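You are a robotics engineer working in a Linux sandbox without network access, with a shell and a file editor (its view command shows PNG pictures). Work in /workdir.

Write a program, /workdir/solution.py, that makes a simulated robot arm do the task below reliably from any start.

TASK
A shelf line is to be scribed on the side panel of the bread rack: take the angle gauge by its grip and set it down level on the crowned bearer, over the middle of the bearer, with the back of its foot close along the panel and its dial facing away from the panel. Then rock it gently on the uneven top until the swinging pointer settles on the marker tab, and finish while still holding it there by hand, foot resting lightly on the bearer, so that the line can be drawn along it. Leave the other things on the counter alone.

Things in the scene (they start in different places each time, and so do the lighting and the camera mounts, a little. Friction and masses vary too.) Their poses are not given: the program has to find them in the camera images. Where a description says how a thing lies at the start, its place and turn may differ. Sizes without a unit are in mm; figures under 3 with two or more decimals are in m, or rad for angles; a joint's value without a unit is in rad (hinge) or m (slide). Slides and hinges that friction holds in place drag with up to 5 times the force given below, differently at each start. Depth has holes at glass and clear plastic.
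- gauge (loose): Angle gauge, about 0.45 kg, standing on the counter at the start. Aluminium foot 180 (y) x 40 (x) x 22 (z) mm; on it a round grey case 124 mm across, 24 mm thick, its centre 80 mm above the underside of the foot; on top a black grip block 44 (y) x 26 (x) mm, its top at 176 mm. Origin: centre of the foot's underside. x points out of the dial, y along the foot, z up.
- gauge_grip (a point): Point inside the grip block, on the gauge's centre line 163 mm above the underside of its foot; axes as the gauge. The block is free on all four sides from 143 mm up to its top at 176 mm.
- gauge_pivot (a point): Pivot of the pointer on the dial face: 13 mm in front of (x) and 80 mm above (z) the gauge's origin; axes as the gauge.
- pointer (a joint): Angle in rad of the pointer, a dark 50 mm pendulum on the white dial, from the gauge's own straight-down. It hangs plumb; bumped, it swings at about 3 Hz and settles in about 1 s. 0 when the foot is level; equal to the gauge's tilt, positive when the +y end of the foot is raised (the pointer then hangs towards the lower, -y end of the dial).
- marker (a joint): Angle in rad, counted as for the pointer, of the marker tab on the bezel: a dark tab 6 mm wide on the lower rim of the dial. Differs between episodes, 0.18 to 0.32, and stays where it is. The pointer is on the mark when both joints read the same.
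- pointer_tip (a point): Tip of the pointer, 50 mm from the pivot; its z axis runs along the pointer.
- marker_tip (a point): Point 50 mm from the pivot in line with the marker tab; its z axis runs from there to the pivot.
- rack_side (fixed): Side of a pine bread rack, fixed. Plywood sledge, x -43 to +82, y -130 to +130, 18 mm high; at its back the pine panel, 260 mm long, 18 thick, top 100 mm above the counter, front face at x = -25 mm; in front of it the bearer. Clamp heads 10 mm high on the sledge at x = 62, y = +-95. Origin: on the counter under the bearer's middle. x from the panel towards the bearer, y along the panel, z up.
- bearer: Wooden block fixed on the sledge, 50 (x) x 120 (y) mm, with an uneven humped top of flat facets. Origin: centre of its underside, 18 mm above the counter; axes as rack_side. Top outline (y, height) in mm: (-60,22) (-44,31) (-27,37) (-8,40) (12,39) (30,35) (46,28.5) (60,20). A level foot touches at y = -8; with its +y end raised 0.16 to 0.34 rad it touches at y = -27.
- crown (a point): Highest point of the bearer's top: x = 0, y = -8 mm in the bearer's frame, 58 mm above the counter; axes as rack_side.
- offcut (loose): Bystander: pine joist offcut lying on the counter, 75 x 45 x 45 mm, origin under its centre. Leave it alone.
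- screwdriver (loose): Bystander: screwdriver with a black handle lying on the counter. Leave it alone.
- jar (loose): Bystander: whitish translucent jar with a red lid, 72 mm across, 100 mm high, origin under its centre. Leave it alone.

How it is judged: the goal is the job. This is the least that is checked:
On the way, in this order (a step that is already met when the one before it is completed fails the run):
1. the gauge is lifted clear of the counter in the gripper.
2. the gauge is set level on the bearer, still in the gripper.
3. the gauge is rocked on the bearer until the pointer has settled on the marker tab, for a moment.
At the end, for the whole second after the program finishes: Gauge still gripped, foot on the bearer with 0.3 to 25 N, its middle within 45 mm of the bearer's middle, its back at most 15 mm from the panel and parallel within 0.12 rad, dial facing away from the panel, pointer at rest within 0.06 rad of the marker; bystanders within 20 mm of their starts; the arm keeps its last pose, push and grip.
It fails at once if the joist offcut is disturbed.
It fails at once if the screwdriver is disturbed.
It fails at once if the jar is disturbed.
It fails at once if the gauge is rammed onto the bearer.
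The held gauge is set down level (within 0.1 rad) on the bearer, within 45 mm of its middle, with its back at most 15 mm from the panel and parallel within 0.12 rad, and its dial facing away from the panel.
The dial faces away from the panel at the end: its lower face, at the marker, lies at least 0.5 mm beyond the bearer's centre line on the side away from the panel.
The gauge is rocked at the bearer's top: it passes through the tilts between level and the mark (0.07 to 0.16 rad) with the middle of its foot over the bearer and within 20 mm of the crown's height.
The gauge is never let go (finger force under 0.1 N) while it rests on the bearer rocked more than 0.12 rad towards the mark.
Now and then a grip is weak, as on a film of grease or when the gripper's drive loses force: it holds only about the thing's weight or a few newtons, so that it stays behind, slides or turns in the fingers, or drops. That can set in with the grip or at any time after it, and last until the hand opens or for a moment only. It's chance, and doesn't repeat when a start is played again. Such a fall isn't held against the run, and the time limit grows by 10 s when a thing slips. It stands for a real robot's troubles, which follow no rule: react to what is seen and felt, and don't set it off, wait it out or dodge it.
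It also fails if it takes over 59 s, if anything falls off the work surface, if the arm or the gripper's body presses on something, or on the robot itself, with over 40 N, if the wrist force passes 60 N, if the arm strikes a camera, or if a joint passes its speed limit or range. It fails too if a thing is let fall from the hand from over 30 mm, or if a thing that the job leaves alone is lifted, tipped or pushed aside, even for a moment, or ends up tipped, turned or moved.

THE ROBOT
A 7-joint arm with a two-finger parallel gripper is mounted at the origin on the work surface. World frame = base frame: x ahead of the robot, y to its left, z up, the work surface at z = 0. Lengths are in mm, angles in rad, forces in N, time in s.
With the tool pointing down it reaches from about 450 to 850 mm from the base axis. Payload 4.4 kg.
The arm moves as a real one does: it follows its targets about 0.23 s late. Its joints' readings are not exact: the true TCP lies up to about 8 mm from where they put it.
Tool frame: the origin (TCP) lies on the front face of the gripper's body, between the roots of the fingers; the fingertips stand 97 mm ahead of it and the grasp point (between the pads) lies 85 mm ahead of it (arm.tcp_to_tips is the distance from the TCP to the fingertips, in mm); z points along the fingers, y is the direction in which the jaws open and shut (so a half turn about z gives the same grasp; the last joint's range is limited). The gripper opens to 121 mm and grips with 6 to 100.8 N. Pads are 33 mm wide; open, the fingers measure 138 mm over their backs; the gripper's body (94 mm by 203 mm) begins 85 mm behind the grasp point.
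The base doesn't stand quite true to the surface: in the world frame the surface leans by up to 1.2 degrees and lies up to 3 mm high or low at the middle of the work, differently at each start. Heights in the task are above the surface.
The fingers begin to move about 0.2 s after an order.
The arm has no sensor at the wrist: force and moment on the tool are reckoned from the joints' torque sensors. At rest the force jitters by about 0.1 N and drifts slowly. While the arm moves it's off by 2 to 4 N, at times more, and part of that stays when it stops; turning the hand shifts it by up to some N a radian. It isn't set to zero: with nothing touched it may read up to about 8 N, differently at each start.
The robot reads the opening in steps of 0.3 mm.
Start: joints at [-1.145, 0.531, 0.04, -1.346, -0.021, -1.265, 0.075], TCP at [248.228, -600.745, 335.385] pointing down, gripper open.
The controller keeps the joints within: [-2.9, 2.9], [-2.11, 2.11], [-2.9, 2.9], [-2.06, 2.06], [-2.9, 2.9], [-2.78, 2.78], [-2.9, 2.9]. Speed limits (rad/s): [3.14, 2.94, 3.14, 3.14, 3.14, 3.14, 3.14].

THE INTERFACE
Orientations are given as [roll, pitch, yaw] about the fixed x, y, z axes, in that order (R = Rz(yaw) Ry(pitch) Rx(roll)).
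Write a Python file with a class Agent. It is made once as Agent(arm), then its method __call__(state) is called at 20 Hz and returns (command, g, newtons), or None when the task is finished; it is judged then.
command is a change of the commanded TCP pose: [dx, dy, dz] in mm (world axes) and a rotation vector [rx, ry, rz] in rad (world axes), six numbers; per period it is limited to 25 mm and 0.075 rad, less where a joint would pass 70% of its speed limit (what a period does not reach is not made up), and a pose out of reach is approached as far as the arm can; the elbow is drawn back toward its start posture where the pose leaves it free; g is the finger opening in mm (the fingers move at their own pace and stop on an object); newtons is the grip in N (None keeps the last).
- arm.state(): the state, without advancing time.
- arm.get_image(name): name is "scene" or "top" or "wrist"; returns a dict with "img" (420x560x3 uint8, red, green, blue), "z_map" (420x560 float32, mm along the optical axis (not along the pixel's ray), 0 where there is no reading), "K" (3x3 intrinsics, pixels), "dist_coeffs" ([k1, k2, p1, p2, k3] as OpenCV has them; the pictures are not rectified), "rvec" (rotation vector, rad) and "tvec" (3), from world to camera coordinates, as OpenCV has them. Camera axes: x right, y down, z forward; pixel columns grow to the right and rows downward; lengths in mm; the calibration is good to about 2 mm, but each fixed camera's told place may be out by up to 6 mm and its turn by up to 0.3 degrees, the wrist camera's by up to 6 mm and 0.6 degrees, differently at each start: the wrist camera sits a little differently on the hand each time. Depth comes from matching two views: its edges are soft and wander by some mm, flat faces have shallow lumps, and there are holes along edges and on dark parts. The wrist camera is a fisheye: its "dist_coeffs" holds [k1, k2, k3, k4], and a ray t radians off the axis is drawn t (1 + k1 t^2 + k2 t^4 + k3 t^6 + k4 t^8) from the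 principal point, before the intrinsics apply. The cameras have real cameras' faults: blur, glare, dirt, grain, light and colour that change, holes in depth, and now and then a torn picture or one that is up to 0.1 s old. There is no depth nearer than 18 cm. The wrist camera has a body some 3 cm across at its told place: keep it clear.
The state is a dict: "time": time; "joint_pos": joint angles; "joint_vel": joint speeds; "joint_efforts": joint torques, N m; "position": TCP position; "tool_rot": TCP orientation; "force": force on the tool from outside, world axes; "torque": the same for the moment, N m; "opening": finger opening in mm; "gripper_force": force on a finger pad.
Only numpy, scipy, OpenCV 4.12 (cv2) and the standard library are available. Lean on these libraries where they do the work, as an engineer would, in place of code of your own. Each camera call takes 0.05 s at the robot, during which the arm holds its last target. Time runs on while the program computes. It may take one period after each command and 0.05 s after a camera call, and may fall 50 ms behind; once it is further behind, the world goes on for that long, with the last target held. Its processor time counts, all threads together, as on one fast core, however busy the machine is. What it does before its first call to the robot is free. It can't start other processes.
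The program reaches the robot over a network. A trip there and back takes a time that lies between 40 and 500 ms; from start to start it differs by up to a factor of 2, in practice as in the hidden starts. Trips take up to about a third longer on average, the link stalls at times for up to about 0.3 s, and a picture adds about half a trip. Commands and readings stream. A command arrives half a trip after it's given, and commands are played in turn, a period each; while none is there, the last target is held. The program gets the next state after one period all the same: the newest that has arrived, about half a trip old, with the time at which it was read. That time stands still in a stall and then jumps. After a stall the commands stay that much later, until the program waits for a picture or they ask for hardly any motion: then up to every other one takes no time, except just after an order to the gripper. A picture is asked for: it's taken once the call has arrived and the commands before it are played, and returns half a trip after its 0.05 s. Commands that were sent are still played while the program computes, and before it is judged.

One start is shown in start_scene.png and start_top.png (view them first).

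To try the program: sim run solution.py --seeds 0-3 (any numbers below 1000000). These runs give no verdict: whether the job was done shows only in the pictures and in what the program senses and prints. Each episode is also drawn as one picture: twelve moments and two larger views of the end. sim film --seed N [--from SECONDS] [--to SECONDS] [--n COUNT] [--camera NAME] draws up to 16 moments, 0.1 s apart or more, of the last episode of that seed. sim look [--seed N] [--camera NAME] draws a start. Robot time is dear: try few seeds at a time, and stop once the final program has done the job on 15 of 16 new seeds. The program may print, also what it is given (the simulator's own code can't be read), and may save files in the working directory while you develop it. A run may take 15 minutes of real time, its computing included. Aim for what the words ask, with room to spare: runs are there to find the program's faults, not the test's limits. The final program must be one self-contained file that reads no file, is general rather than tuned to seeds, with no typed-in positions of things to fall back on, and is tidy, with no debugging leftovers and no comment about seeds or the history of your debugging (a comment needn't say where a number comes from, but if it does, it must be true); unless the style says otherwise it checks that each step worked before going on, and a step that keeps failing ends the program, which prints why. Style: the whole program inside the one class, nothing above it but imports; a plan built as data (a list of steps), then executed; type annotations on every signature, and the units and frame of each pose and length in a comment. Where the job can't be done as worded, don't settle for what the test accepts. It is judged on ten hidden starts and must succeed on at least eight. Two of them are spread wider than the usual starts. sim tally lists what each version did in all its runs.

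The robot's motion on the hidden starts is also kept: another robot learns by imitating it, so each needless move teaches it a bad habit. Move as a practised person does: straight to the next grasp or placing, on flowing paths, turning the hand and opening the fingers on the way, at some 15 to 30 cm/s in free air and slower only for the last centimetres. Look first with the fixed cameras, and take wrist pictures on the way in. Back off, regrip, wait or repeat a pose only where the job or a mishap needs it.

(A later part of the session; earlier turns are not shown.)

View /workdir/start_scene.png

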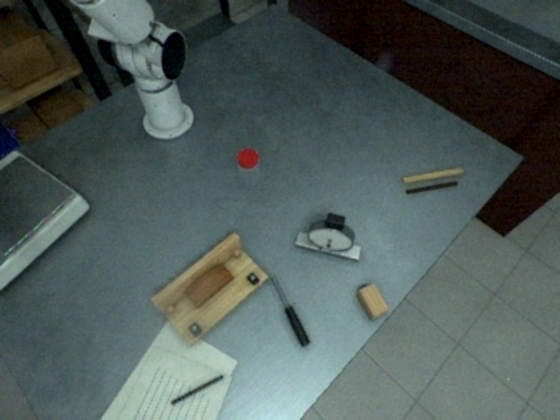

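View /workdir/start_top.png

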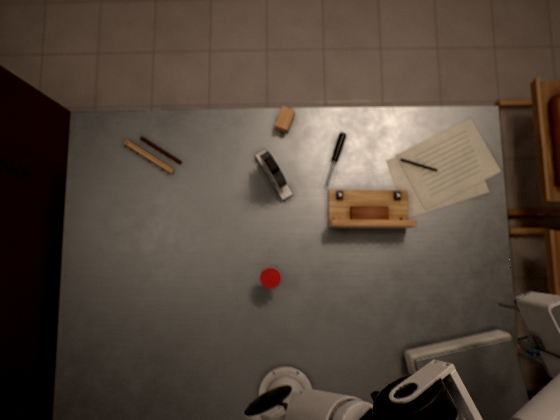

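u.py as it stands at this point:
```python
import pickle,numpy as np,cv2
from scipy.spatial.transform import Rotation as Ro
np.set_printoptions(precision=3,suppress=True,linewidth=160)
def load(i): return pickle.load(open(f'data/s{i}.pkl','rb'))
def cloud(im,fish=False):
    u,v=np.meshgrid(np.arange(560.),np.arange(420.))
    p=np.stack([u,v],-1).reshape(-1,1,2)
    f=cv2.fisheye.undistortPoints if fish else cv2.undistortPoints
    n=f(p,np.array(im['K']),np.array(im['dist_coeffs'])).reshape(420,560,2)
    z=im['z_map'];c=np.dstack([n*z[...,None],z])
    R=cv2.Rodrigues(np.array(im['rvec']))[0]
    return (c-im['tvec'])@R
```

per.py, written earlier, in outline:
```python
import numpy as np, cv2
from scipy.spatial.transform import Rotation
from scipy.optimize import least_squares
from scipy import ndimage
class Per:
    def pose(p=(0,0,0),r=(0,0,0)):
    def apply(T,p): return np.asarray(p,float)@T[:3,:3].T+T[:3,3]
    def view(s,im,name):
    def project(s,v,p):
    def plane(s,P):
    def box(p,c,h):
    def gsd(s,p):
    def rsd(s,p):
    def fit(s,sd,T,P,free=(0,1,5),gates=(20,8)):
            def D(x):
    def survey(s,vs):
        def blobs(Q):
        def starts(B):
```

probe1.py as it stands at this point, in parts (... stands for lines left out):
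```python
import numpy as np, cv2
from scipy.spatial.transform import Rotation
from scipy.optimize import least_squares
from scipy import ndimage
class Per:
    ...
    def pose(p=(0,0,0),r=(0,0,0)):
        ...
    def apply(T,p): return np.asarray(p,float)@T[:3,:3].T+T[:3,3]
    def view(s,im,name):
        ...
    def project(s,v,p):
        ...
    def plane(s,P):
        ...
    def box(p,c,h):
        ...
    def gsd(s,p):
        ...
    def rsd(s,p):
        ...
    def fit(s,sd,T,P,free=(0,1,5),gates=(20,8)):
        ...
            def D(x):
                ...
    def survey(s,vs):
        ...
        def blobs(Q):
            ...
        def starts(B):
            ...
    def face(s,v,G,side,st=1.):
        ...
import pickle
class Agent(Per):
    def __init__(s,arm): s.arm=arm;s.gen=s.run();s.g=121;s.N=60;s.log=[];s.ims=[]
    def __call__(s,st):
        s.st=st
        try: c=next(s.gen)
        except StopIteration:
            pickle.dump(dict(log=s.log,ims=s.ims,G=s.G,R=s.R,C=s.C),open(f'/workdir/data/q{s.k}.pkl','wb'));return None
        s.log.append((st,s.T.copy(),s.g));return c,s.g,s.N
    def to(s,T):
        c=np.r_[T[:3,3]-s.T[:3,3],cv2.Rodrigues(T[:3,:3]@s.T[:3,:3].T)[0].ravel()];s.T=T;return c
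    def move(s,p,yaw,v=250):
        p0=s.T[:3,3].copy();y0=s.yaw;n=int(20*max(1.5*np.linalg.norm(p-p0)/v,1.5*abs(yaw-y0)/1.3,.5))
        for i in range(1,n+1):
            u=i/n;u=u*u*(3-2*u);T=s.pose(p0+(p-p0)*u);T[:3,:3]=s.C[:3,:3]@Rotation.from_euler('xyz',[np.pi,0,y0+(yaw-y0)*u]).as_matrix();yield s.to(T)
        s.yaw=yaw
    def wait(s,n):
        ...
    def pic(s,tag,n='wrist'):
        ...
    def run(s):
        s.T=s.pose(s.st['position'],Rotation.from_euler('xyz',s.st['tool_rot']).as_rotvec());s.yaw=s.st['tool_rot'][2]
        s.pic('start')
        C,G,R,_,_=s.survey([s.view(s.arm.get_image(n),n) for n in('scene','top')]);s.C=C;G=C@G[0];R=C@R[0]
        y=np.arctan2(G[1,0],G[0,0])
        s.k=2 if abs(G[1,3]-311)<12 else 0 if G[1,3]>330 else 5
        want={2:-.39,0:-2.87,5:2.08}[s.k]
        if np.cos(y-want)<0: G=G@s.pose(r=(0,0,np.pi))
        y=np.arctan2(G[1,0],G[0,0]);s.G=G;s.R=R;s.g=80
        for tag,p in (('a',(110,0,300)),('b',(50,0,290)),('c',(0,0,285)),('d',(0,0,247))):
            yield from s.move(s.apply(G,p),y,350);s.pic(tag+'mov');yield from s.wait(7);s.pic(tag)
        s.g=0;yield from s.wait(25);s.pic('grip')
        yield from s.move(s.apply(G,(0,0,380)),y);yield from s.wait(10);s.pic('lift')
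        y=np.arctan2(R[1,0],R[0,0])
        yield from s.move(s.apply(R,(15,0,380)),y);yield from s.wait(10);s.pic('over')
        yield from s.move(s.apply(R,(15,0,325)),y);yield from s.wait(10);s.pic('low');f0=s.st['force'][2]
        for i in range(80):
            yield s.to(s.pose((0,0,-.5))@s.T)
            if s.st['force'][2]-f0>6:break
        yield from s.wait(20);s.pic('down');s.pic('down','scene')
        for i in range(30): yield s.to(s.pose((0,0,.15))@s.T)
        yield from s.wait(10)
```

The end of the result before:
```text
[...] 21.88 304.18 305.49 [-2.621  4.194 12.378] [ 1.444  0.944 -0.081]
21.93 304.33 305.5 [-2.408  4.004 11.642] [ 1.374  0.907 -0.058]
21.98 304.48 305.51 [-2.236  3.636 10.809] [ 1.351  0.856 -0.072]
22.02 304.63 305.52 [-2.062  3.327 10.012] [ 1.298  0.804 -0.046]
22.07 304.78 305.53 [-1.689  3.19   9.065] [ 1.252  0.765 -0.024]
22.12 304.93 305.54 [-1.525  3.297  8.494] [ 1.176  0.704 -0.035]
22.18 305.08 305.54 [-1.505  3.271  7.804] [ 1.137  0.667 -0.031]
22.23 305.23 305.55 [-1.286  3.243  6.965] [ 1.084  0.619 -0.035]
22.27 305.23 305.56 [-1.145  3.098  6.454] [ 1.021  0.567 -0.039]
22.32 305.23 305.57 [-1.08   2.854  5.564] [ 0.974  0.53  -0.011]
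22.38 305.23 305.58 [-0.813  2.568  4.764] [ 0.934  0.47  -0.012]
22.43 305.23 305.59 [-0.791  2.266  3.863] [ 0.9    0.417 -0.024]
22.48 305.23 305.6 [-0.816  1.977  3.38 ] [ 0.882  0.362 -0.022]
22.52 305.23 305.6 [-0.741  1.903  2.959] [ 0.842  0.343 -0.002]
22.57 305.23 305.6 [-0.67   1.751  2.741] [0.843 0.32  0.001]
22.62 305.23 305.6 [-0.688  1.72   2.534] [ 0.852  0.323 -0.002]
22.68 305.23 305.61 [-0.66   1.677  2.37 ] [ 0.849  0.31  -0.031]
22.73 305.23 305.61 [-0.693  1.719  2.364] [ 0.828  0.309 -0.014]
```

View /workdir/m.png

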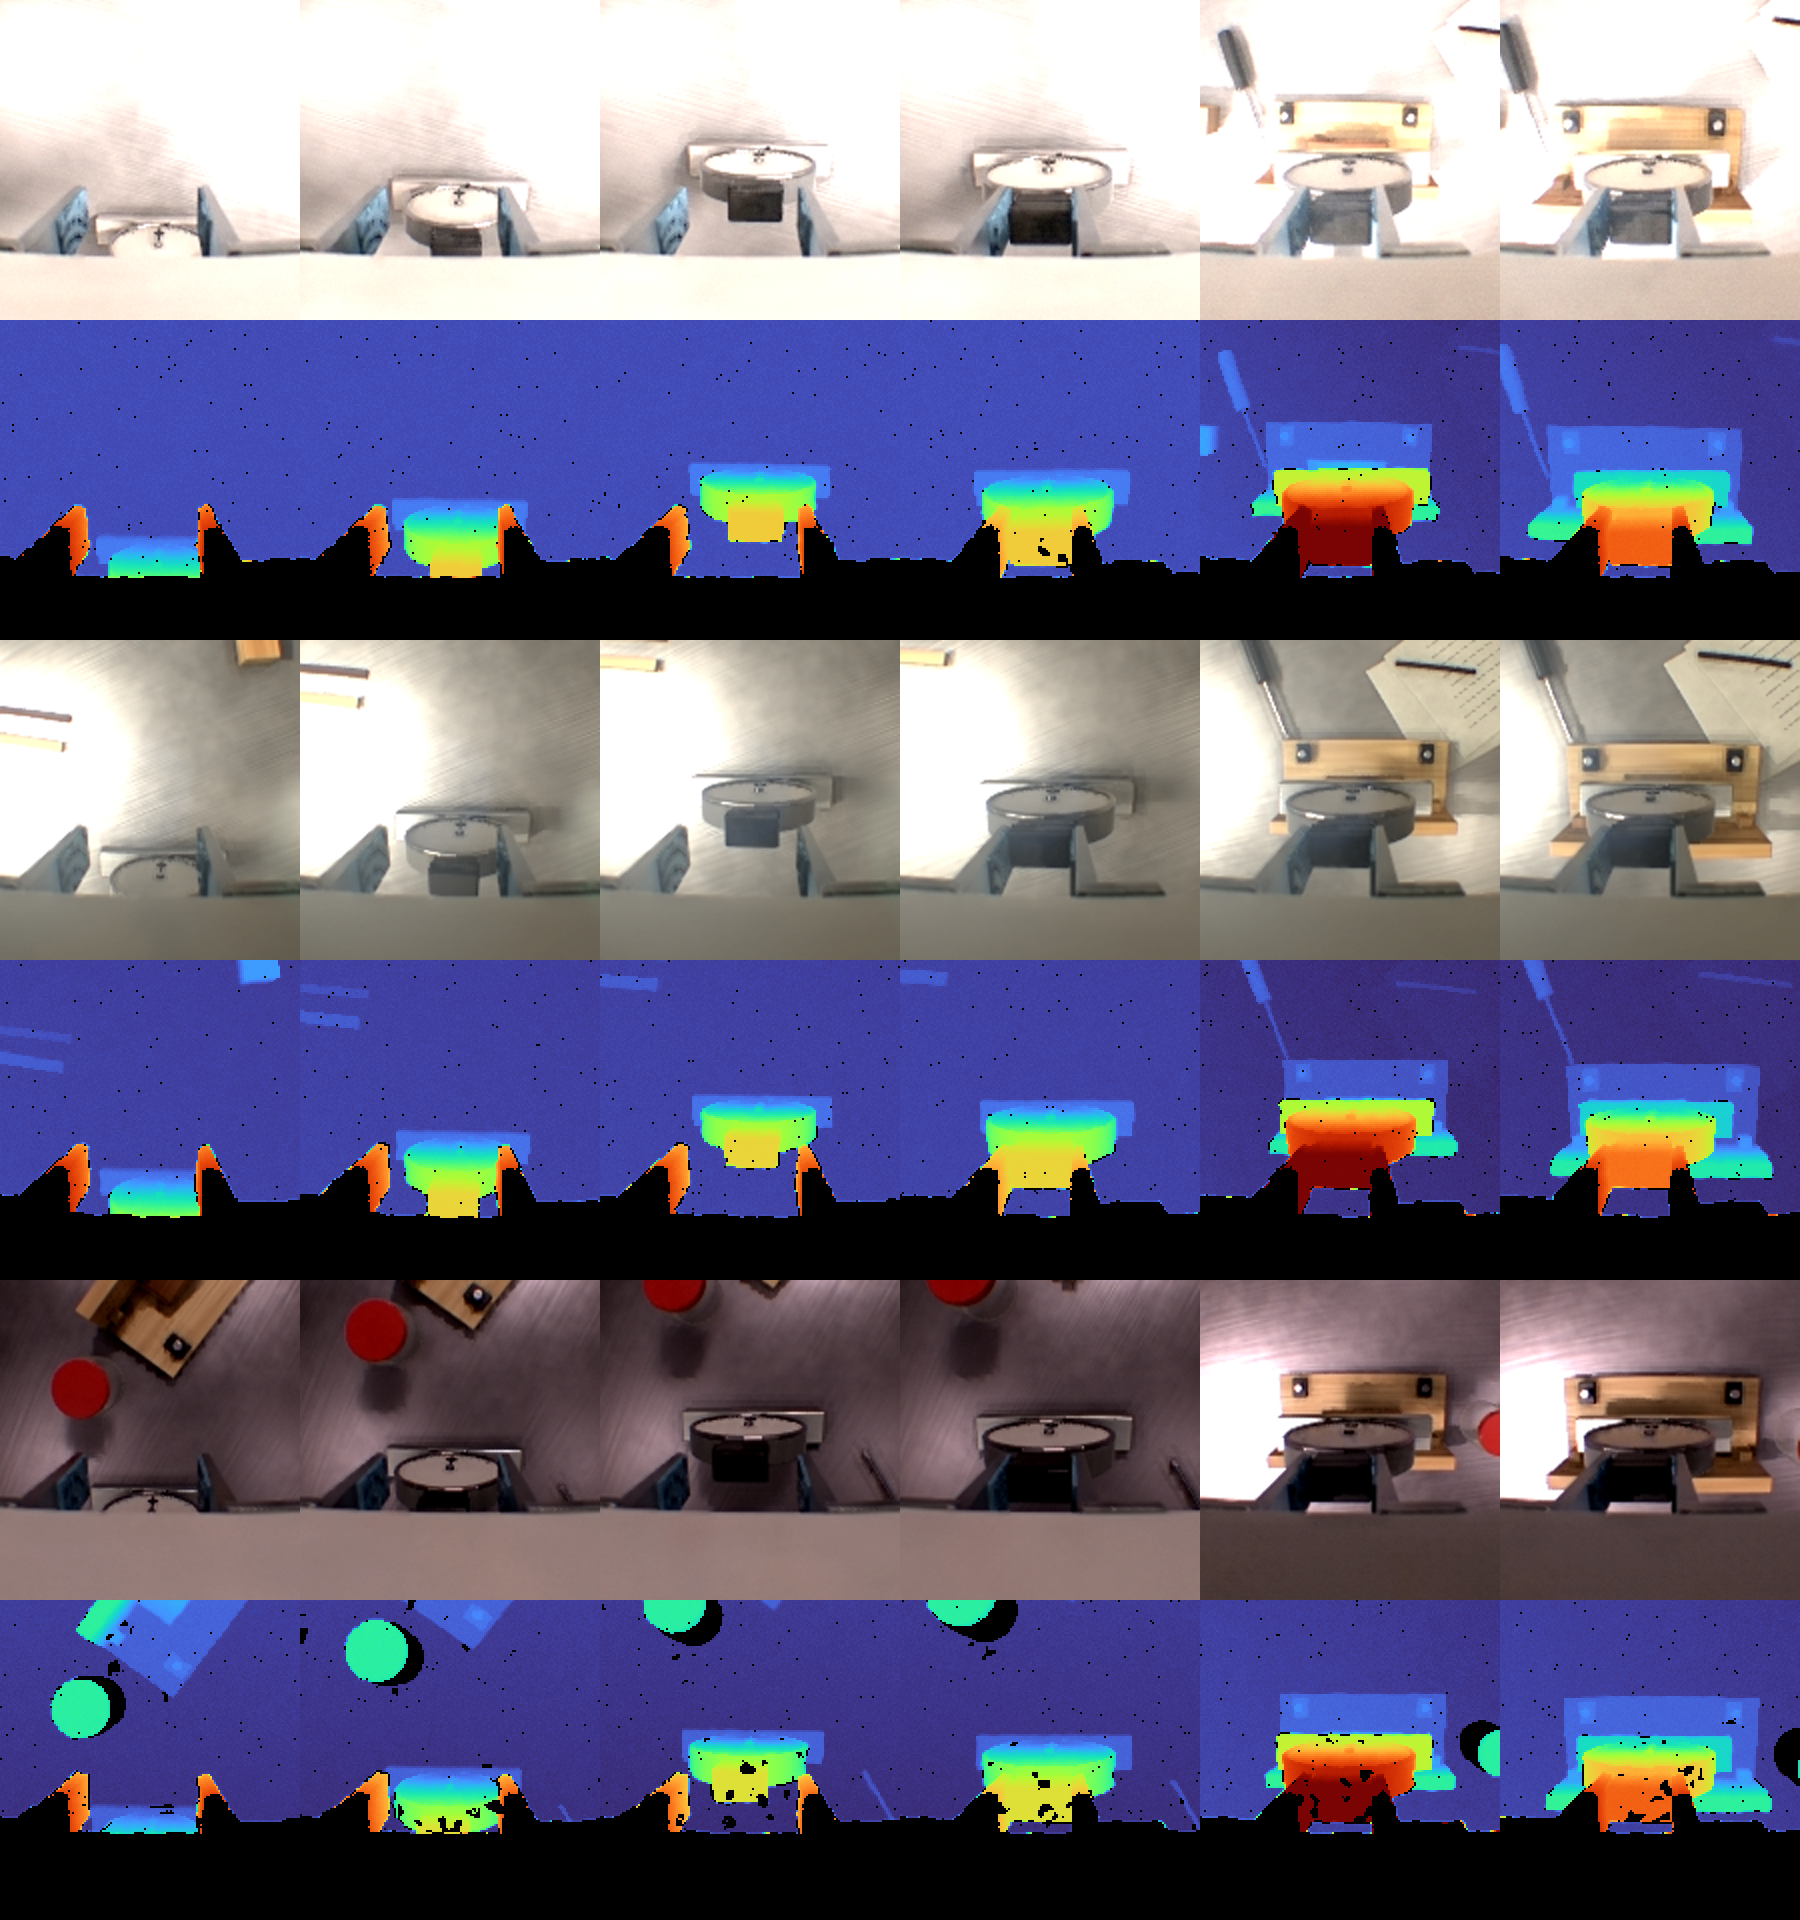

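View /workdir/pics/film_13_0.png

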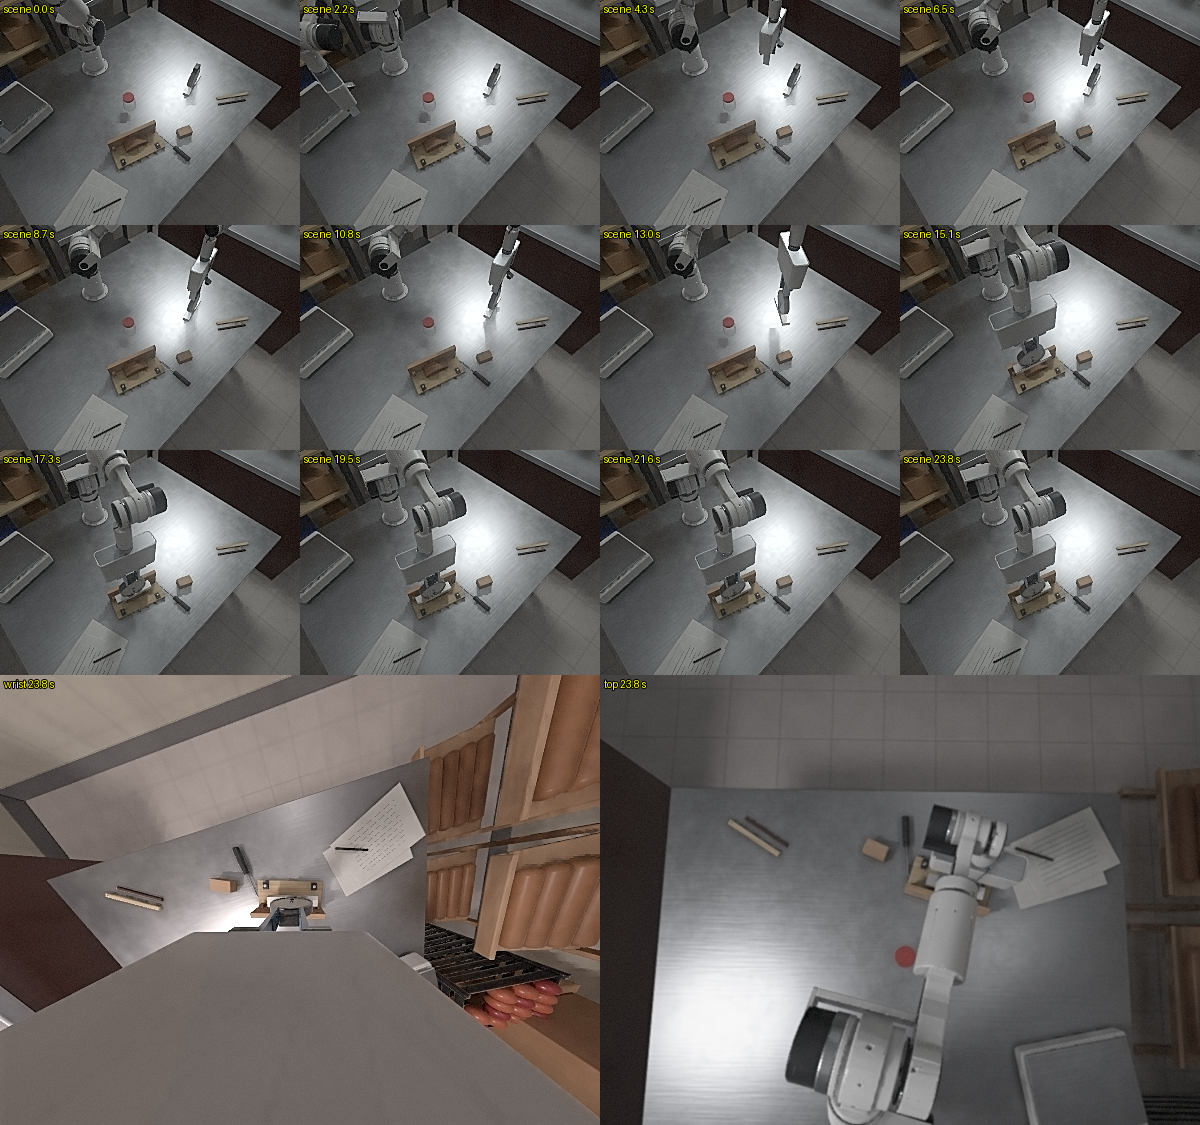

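```bash
cd /workdir; cat > t3.py <<'E'
from u import *;from per import *;import time
s=Per();rows=[];r2=[]
def six(T): return np.r_[T[:3,3].round(1),Ro.from_matrix(T[:3,:3]).as_euler('xyz')]
for k in (0,2,5):
    d=pickle.load(open(f'data/q{k}.pkl','rb'));I={t:(im,st) for t,n,im,st in d['ims'] if n=='wrist'}
    def tool(st): return s.pose(st['position'],Ro.from_euler('xyz',st['tool_rot']).as_rotvec())
    M=np.linalg.inv(tool(I['start'][1]))@s.view(I['start'][0],'wrist')['pose']
    r=[];h=[];f=[];N=s.pose((0,0,247),(np.pi,0,0))
    for t in ('amov','a','bmov','b','cmov','c','d','grip','lift','over','low','down'):
        v=s.view(I[t][0],'wrist');T=v['pose']@np.linalg.inv(M);G=d['G'] if t[0] in 'abc' or t=='d' else T@N
        P=v['pts'];q=s.apply(np.linalg.inv(T),P);o=I[t][1]['opening']/2
        P=P[~((abs(q[:,0])<28)&(q[:,2]<106)&(abs(q[:,1])>o-8))&(np.hypot(q[:,0],q[:,1])<300)]
        P=P[s.apply(np.linalg.inv(d['C']),P)[:,2]>12]
        t0=time.time();G,n,m=s.fit(s.gsd,G,P if t not in('low','down','over') else P[s.gsd(s.apply(np.linalg.inv(T@H),P))<5],range(6),(20,6));H=np.linalg.inv(T)@G
        print(k,t,six(np.linalg.inv(d['G'] if t[0] in 'abc' or t=='d' else T@N)@G),n,m,round(time.time()-t0,3))
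        if t in('low','down','over'):
            R=s.fit(s.rsd,d['R'],P[s.gsd(s.apply(np.linalg.inv(G),P))>6],(0,1,2,5),(15,5))[0]
            print('      rack',six(np.linalg.inv(d['R'])@R),'g in r',six(np.linalg.inv(R)@G))
        if t in ('a','b','c','lift'):
            c=s.project(v,s.apply(G,[[13,0,70]]))[0].astype(int)
            r.append(cv2.resize(v['img'][c[1]-15:c[1]+15,c[0]-20:c[0]+20,::-1],None,fx=11,fy=11,interpolation=0))
            h.append(cv2.resize(s.face(v,G,1,.5)[160:,50:-50,::-1],(440,330)))
    rows+=[np.hstack(r),np.hstack(h)]
cv2.imwrite('m.png',np.vstack(rows))
E
python3 t3.py
```

View /workdir/m.png

```text
0 amov [-1.3    5.    -3.2    0.005  0.014  0.004] 777 792 0.019
0 a [-1.1    7.6   -3.    -0.001  0.005  0.004] 894 921 0.021
0 bmov [-0.4    5.3   -3.4    0.009 -0.003  0.005] 1448 1488 0.023
0 b [ 0.2    5.5   -3.7    0.012 -0.011  0.008] 1740 1800 0.017
0 cmov [-0.1    5.6   -3.6    0.013 -0.009  0.012] 1966 2015 0.017
0 c [ 0.1    5.9   -3.5    0.012 -0.011  0.009] 1964 2010 0.017
0 d [ 0.1    5.6   -3.3    0.013 -0.01   0.008] 2485 2548 0.016
0 grip [-10.3     1.3    -2.2     0.02   -0.006   0.002] 2115 2171 0.02
0 lift [-10.8     1.4    -2.2     0.02   -0.001   0.002] 2214 2276 0.021
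0 over [-11.      1.3    -2.2     0.02   -0.      0.007] 2191 2209 0.018
      rack [-8.9   -4.3   -4.    -0.     0.     0.002] g in r [ 15.5   -14.4   133.7     0.012  -0.004   0.036]
0 low [-11.      1.4    -2.2     0.02    0.      0.004] 2213 2240 0.02
      rack [-8.4   -4.1   -3.8   -0.     0.     0.006] g in r [ 14.5   -15.1    78.5     0.012  -0.003   0.028]
0 down [-13.2     1.7    -2.      0.022   0.014   0.005] 2173 2194 0.02
      rack [-8.2   -5.1   -3.7   -0.     0.     0.008] g in r [ 14.3   -14.5    58.      0.014   0.006   0.028]
2 amov [-0.5   -9.5   -7.7   -0.011  0.001 -0.017] 1043 1082 0.021
2 a [-0.4   -9.8   -7.6   -0.012  0.    -0.021] 942 980 0.023
2 bmov [ 0.9   -9.9   -7.7   -0.013 -0.014 -0.02 ] 1468 1537 0.027
2 b [ 0.8   -9.8   -7.9   -0.012 -0.013 -0.015] 1787 1835 0.018
2 cmov [ 1.    -9.9   -8.    -0.014 -0.011 -0.019] 1847 1884 0.017
2 c [  1.2   -10.3    -7.9    -0.014  -0.013  -0.015] 1799 1834 0.017
2 d [  1.    -10.2    -8.     -0.015  -0.012  -0.014] 2386 2435 0.017
2 grip [ 0.3   -4.    -8.2   -0.013 -0.008 -0.005] 2056 2103 0.02
2 lift [-0.4   -4.    -8.3   -0.013 -0.003 -0.005] 2152 2206 0.02
2 over [-0.4   -3.9   -8.3   -0.014 -0.003 -0.001] 2138 2150 0.019
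      rack [ -6.4   -12.2    -5.2    -0.      0.     -0.002] g in r [ 21.5     8.5   130.     -0.013  -0.003   0.002]
2 low [-0.5   -3.6   -8.2   -0.011 -0.002 -0.003] 2161 2177 0.017
      rack [ -6.7   -11.     -5.3    -0.      0.     -0.006] g in r [21.5    7.5   75.2   -0.011 -0.002  0.004]
2 down [-2.8   -3.8   -8.2   -0.013  0.013 -0.003] 2145 2155 0.019
      rack [-6.7   -9.3   -5.3   -0.     0.    -0.006] g in r [21.3    4.8   56.2   -0.014  0.008  0.003]
5 amov [ 4.1    3.9   -2.    -0.014  0.026 -0.02 ] 660 680 0.018
5 a [ 4.     1.8   -2.7    0.001  0.033 -0.017] 636 655 0.015
5 bmov [ 5.3    2.8   -3.1    0.006  0.005 -0.019] 1212 1257 0.024
5 b [ 6.4    2.7   -3.5    0.006 -0.01  -0.022] 1515 1557 0.024
5 cmov [ 7.5    2.4   -3.5    0.002 -0.017 -0.014] 1881 1920 0.018
5 c [ 6.8    2.6   -3.5    0.005 -0.009 -0.018] 1821 1856 0.019
5 d [ 7.5    2.6   -3.3    0.006 -0.015 -0.02 ] 2335 2403 0.02
5 grip [ 7.3   -1.3   -3.7    0.004 -0.011 -0.006] 1971 2019 0.023
5 lift [ 6.8   -1.7   -3.8    0.003 -0.008 -0.008] 2038 2097 0.019
5 over [ 6.4   -1.4   -3.8    0.004 -0.005 -0.003] 2032 2050 0.017
      rack [ 1.9   -7.6   -3.1    0.     0.    -0.006] g in r [ 19.6     5.9   132.9     0.004  -0.005   0.003]
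5 low [ 6.2   -1.6   -3.7    0.004 -0.002 -0.009] 2016 2026 0.017
      rack [ 2.3   -6.8   -2.9    0.     0.    -0.006] g in r [19.3    5.5   78.3    0.004 -0.004 -0.002]
5 down [ 5.1   -1.7   -3.7    0.002  0.003 -0.005] 1978 1990 0.016
      rack [ 2.3   -7.2   -2.8    0.     0.    -0.007] g in r [19.4    5.7   57.7    0.003 -0.     0.002]
```

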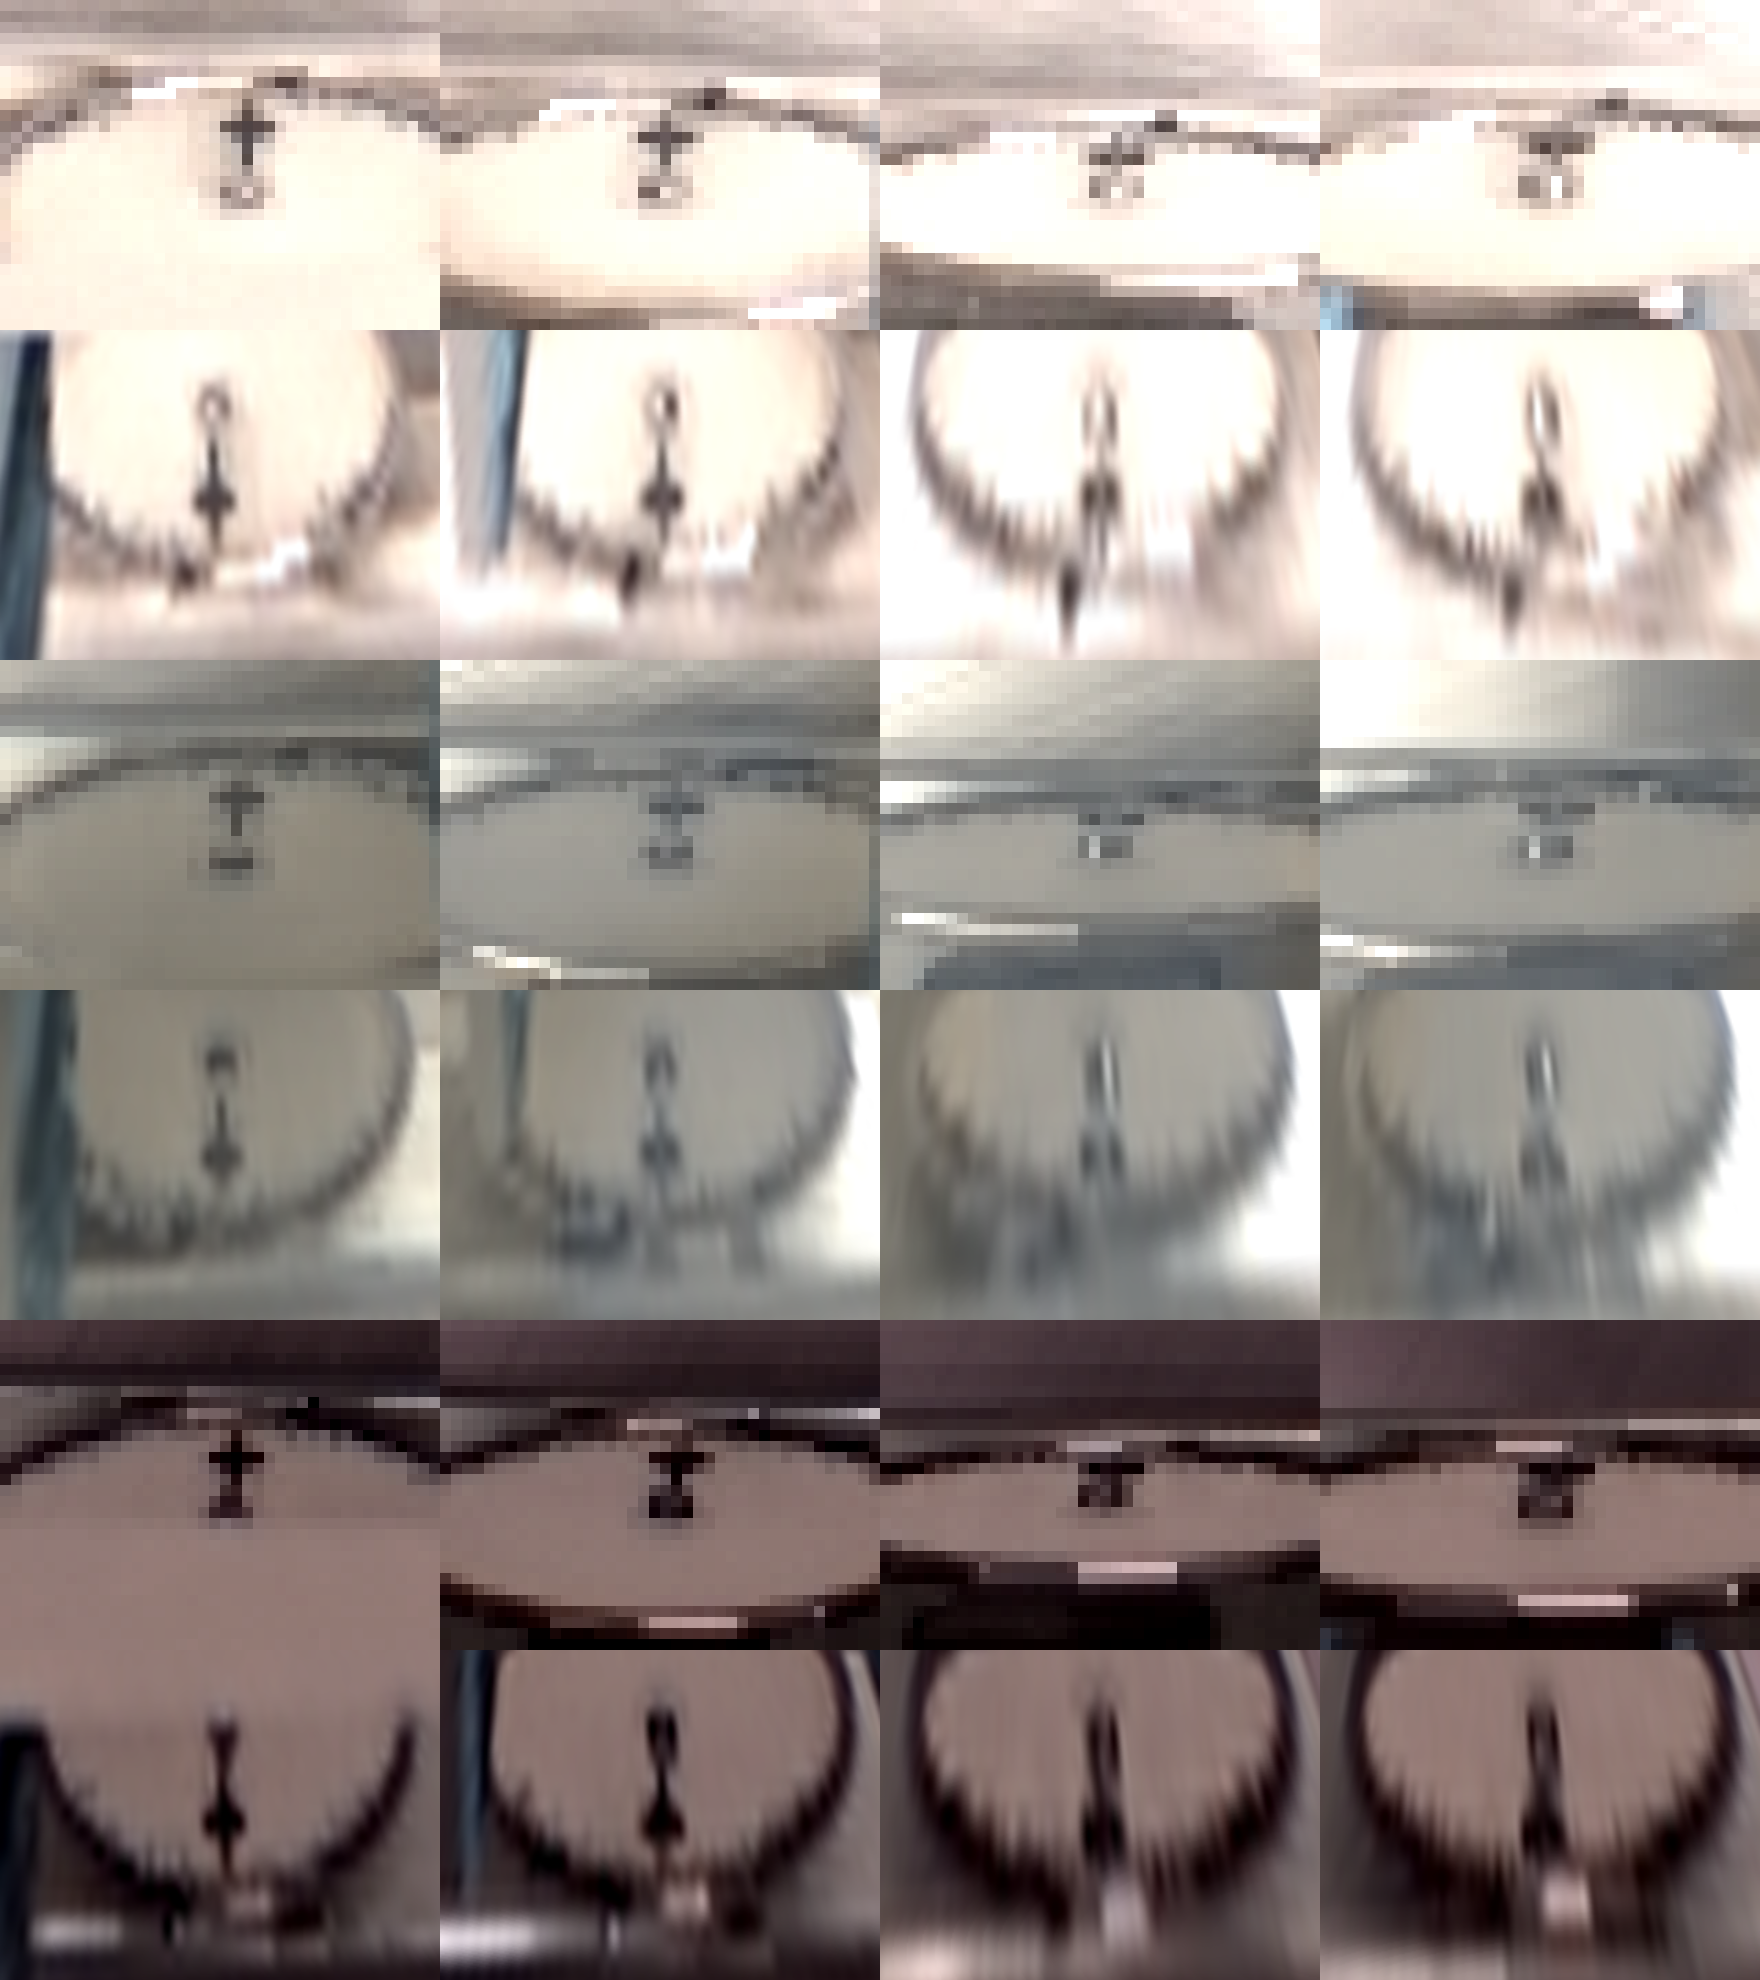

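```bash
cd /workdir; python3 - <<'E'
t=open('probe1.py').read()
t=t[:t.index("        for tag,p in (('a'")]
t=t.replace("data/q{s.k}","data/c{s.k}").replace("def move(s,p,yaw,v=250):","def move(s,p,yaw,v=250,pit=0):\n        q0=getattr(s,'pit',0);s.pit=pit").replace("[np.pi,0,y0","[np.pi,q0+(pit-q0)*u,y0").replace(",.5))\n        for i in range(1,n+1)",",.5,3*abs(pit-q0)))\n        for i in range(1,n+1)")
t+='''        s.g=110
        yield from s.move(s.apply(G,(110,0,330)),y,250,.5);yield from s.wait(10)
        s.T=s.pose(s.st['position'],Rotation.from_euler('xyz',s.st['tool_rot']).as_rotvec())
        for tag,p,pit in (('a',(60,-15,230),.9),('b',(35,-15,205),1.2)):
            yield from s.move(s.apply(G,p),y,150,pit);yield from s.wait(8);s.pic(tag)
'''
open('probe2.py','w').write(t)
E
sim run probe2.py --seeds 0; cat > t4.py <<'E'
from u import *;from per import *
s=Per();d=pickle.load(open('data/c0.pkl','rb'));r=[]
for t,n,im,st in d['ims'][1:]:
    v=s.view(im,'wrist');P=v['pts'];P=P[s.apply(np.linalg.inv(d['C']),P)[:,2]>12]
    if t=='a':G,n,m=s.fit(s.gsd,d['G'],P,range(6),(20,6))
    print(s.apply(np.linalg.inv(G),v['pose'][:3,3]))
    c=s.project(v,s.apply(G,[[13,0,70]]))[0].astype(int)
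    r.append(np.hstack([cv2.resize(v['img'][c[1]-63:c[1]+64,c[0]-70:c[0]+70,::-1],(840,760),interpolation=cv2.INTER_CUBIC),s.face(v,G,1,.25)[20:,:,::-1]]))
cv2.imwrite('m.png',np.vstack(r))
E
python3 t4.py
```

View /workdir/m.png

```text
seed 0: ran (11.24 s, 0.22 s of it while the program computed)
  peaks (forces smoothed over 0.04 s; joint_speed as a share of its limit): {'wrist_N': 1.32, 'joint_speed': 0.56}
  printed:
    start 0.12 [-1.14  0.53  0.04 -1.35 -0.02 -1.27  0.08] [-0. -0.  0.] [-3.141e+00  1.000e-03 -1.179e+00] -1.179 [ 2.2  2.8 -4.7] 121.24199999999999 0.0
    a 8.47 [ 1.23  0.55 -0.52 -2.05  0.9   0.27  2.81] [1.4 3.3 2.7] [ 3.126  0.895 -2.894] -2.879 [  5.1 -10.8   1.7] 109.886 0.0
    b 9.91 [ 1.09  0.65 -0.26 -2.05  0.84  0.73  2.89] [20.  36.6 21.1] [-3.115  1.166 -2.889] -2.879 [  3.8 -11.4   2.4] 109.886 0.0
seed 0 drawn, picture: /workdir/pics/film_16_0.png
1 run
[196.585 -47.535 242.261]
[140.715 -79.116 197.625]
```

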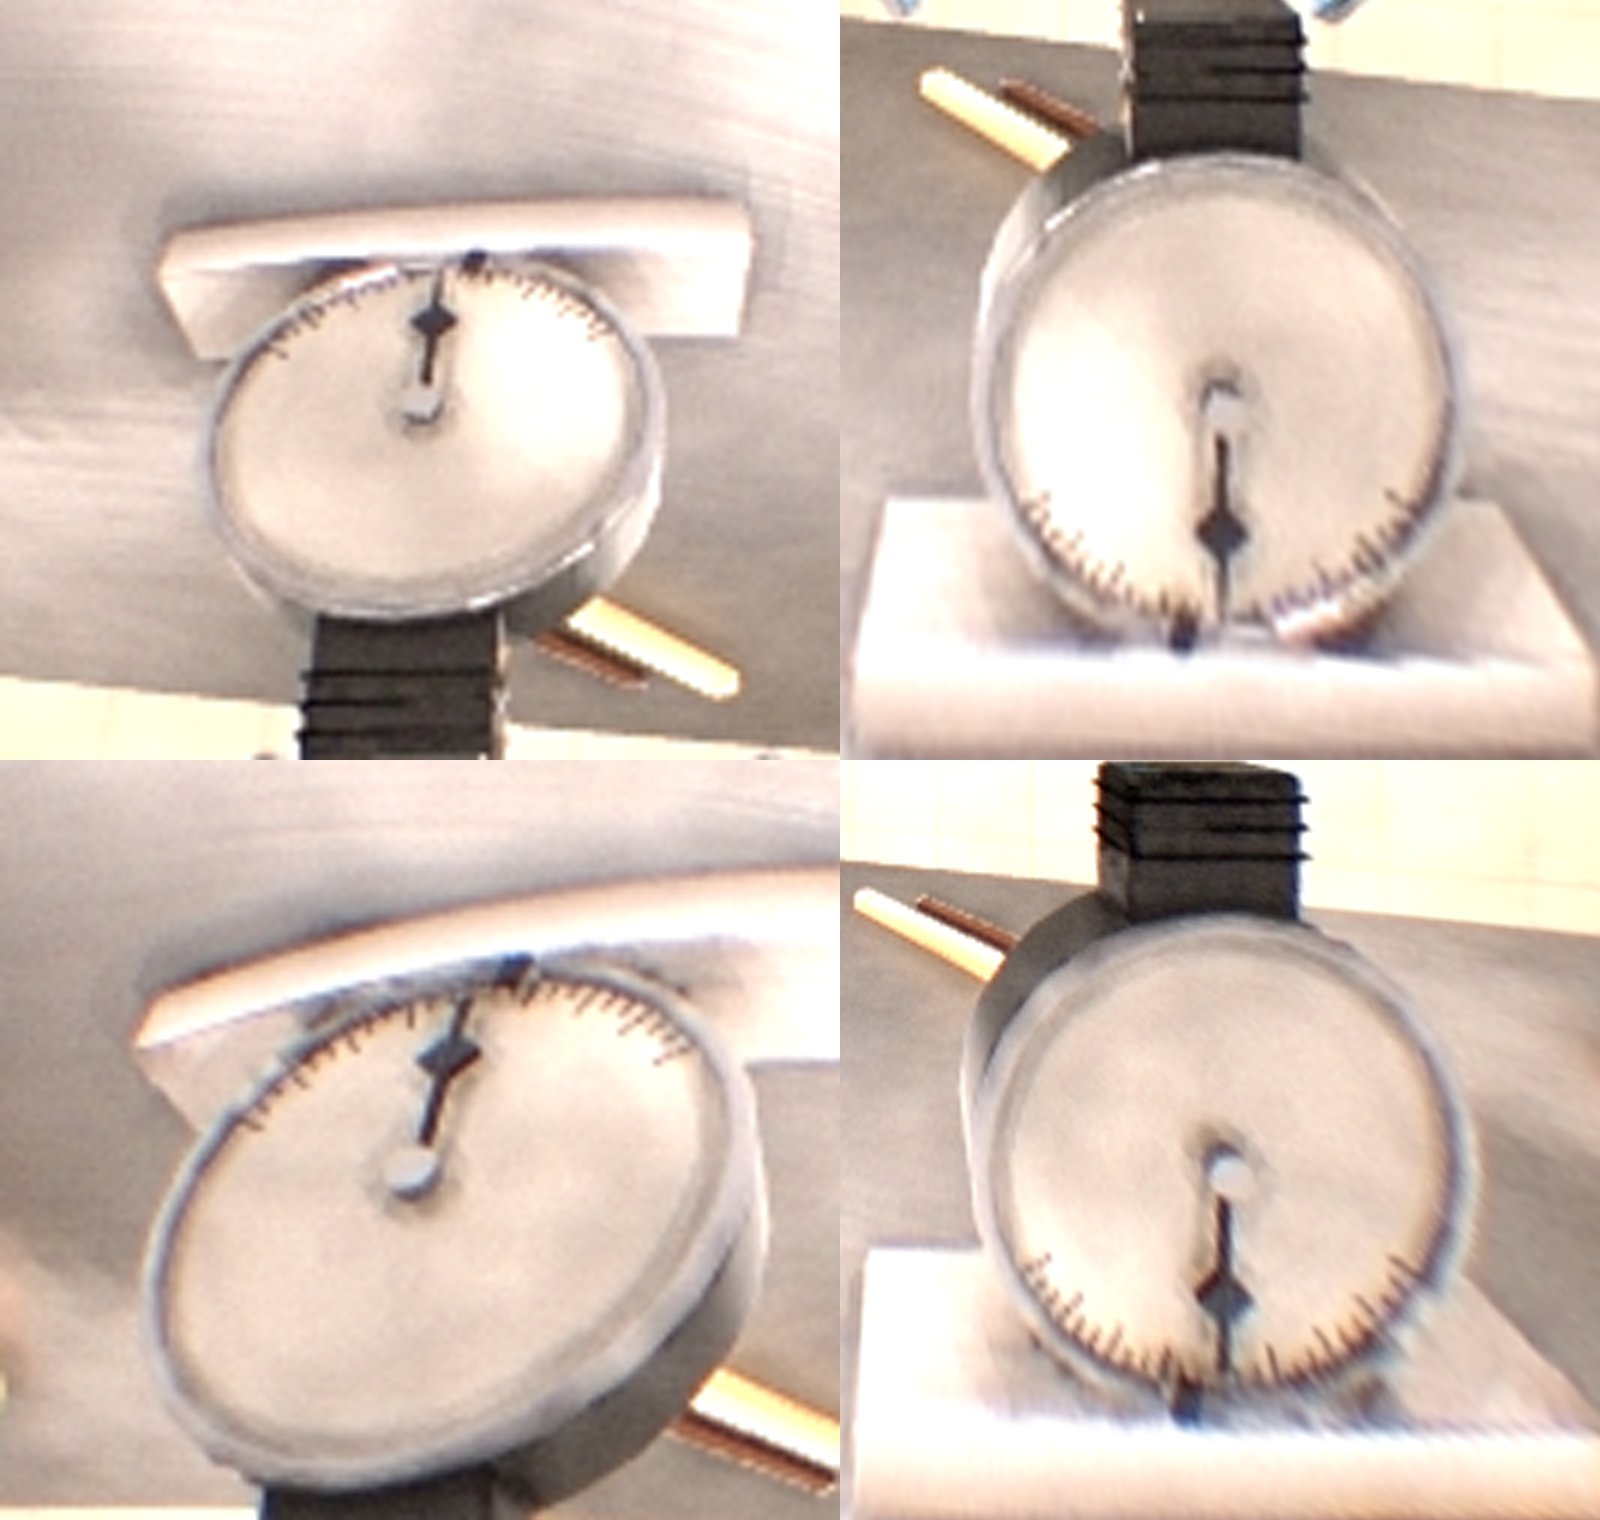

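```bash
cd /workdir; cat > t5.py <<'E'
from u import *;from per import *
s=Per();S=[]
for f in ('q0','q2','q5','c0'): S+=[l[0] for l in pickle.load(open(f'data/{f}.pkl','rb'))['log'][::5]]
import itertools
q=np.array([x['joint_pos'] for x in S]);p=np.array([x['position'] for x in S]);R=Ro.from_euler('xyz',[x['tool_rot'] for x in S])
best=[]
for sg in itertools.product((1,-1),repeat=7):
    r=Ro.identity(len(q));rs=[]
    for i,a in enumerate('zyzyzyz'): r=r*Ro.from_euler(a,sg[i]*q[:,i]);rs.append(r)
    e=r.inv()*R;best.append(((e*e.mean().inv()).magnitude().mean(),sg,rs,e.mean()))
e,sg,rs,m=min(best,key=lambda b:b[0]);print(e,sg,m.as_rotvec())
A=np.concatenate([rs[i].as_matrix() for i in range(7)],2).reshape(-1,21)
c=np.linalg.lstsq(A,p.ravel(),rcond=1e-6)[0];print(c.reshape(7,3),np.abs(A@c-p.ravel()).max())
out=[]
for k in (0,2,5):
    d=pickle.load(open(f'data/q{k}.pkl','rb'));im=np.zeros((500,1000,3),'uint8')
    for t,n,i,st in d['ims']:
        if t in('over','low','down') and n=='wrist':
            P=s.view(i,n)['pts'];h=s.apply(np.linalg.inv(d['C']),P)[:,2];P=P[(h>10)&(h<104)]
            if t=='over':R=s.fit(s.rsd,d['R'],P,(0,1,2,5),(15,5))[0]
            for x,y,z in s.apply(np.linalg.inv(R),P):
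                if abs(y)<160 and -26<x<-5: cv2.circle(im,(int(500+3*y),int(450-4*z)),2,[int(u) for u in cv2.applyColorMap(np.uint8([[(x+26)*12]]),cv2.COLORMAP_TURBO)[0,0]],-1)
    out.append(im)
cv2.imwrite('m.png',np.vstack(out))
E
python3 t5.py
```

View /workdir/m.png

```text
4.935771178966658e-16 (1, 1, 1, -1, 1, -1, 1) [ 0.    -0.     3.142]
[[  0.     41.34  286.99 ]
 [ -0.     41.34  260.485]
 [  0.    -35.16  260.485]
 [ -0.    -35.16  200.04 ]
 [  0.    -25.22  200.04 ]
 [  0.    -25.22  139.455]
 [  0.     -0.    139.455]] 1.2505552149377763e-12
```

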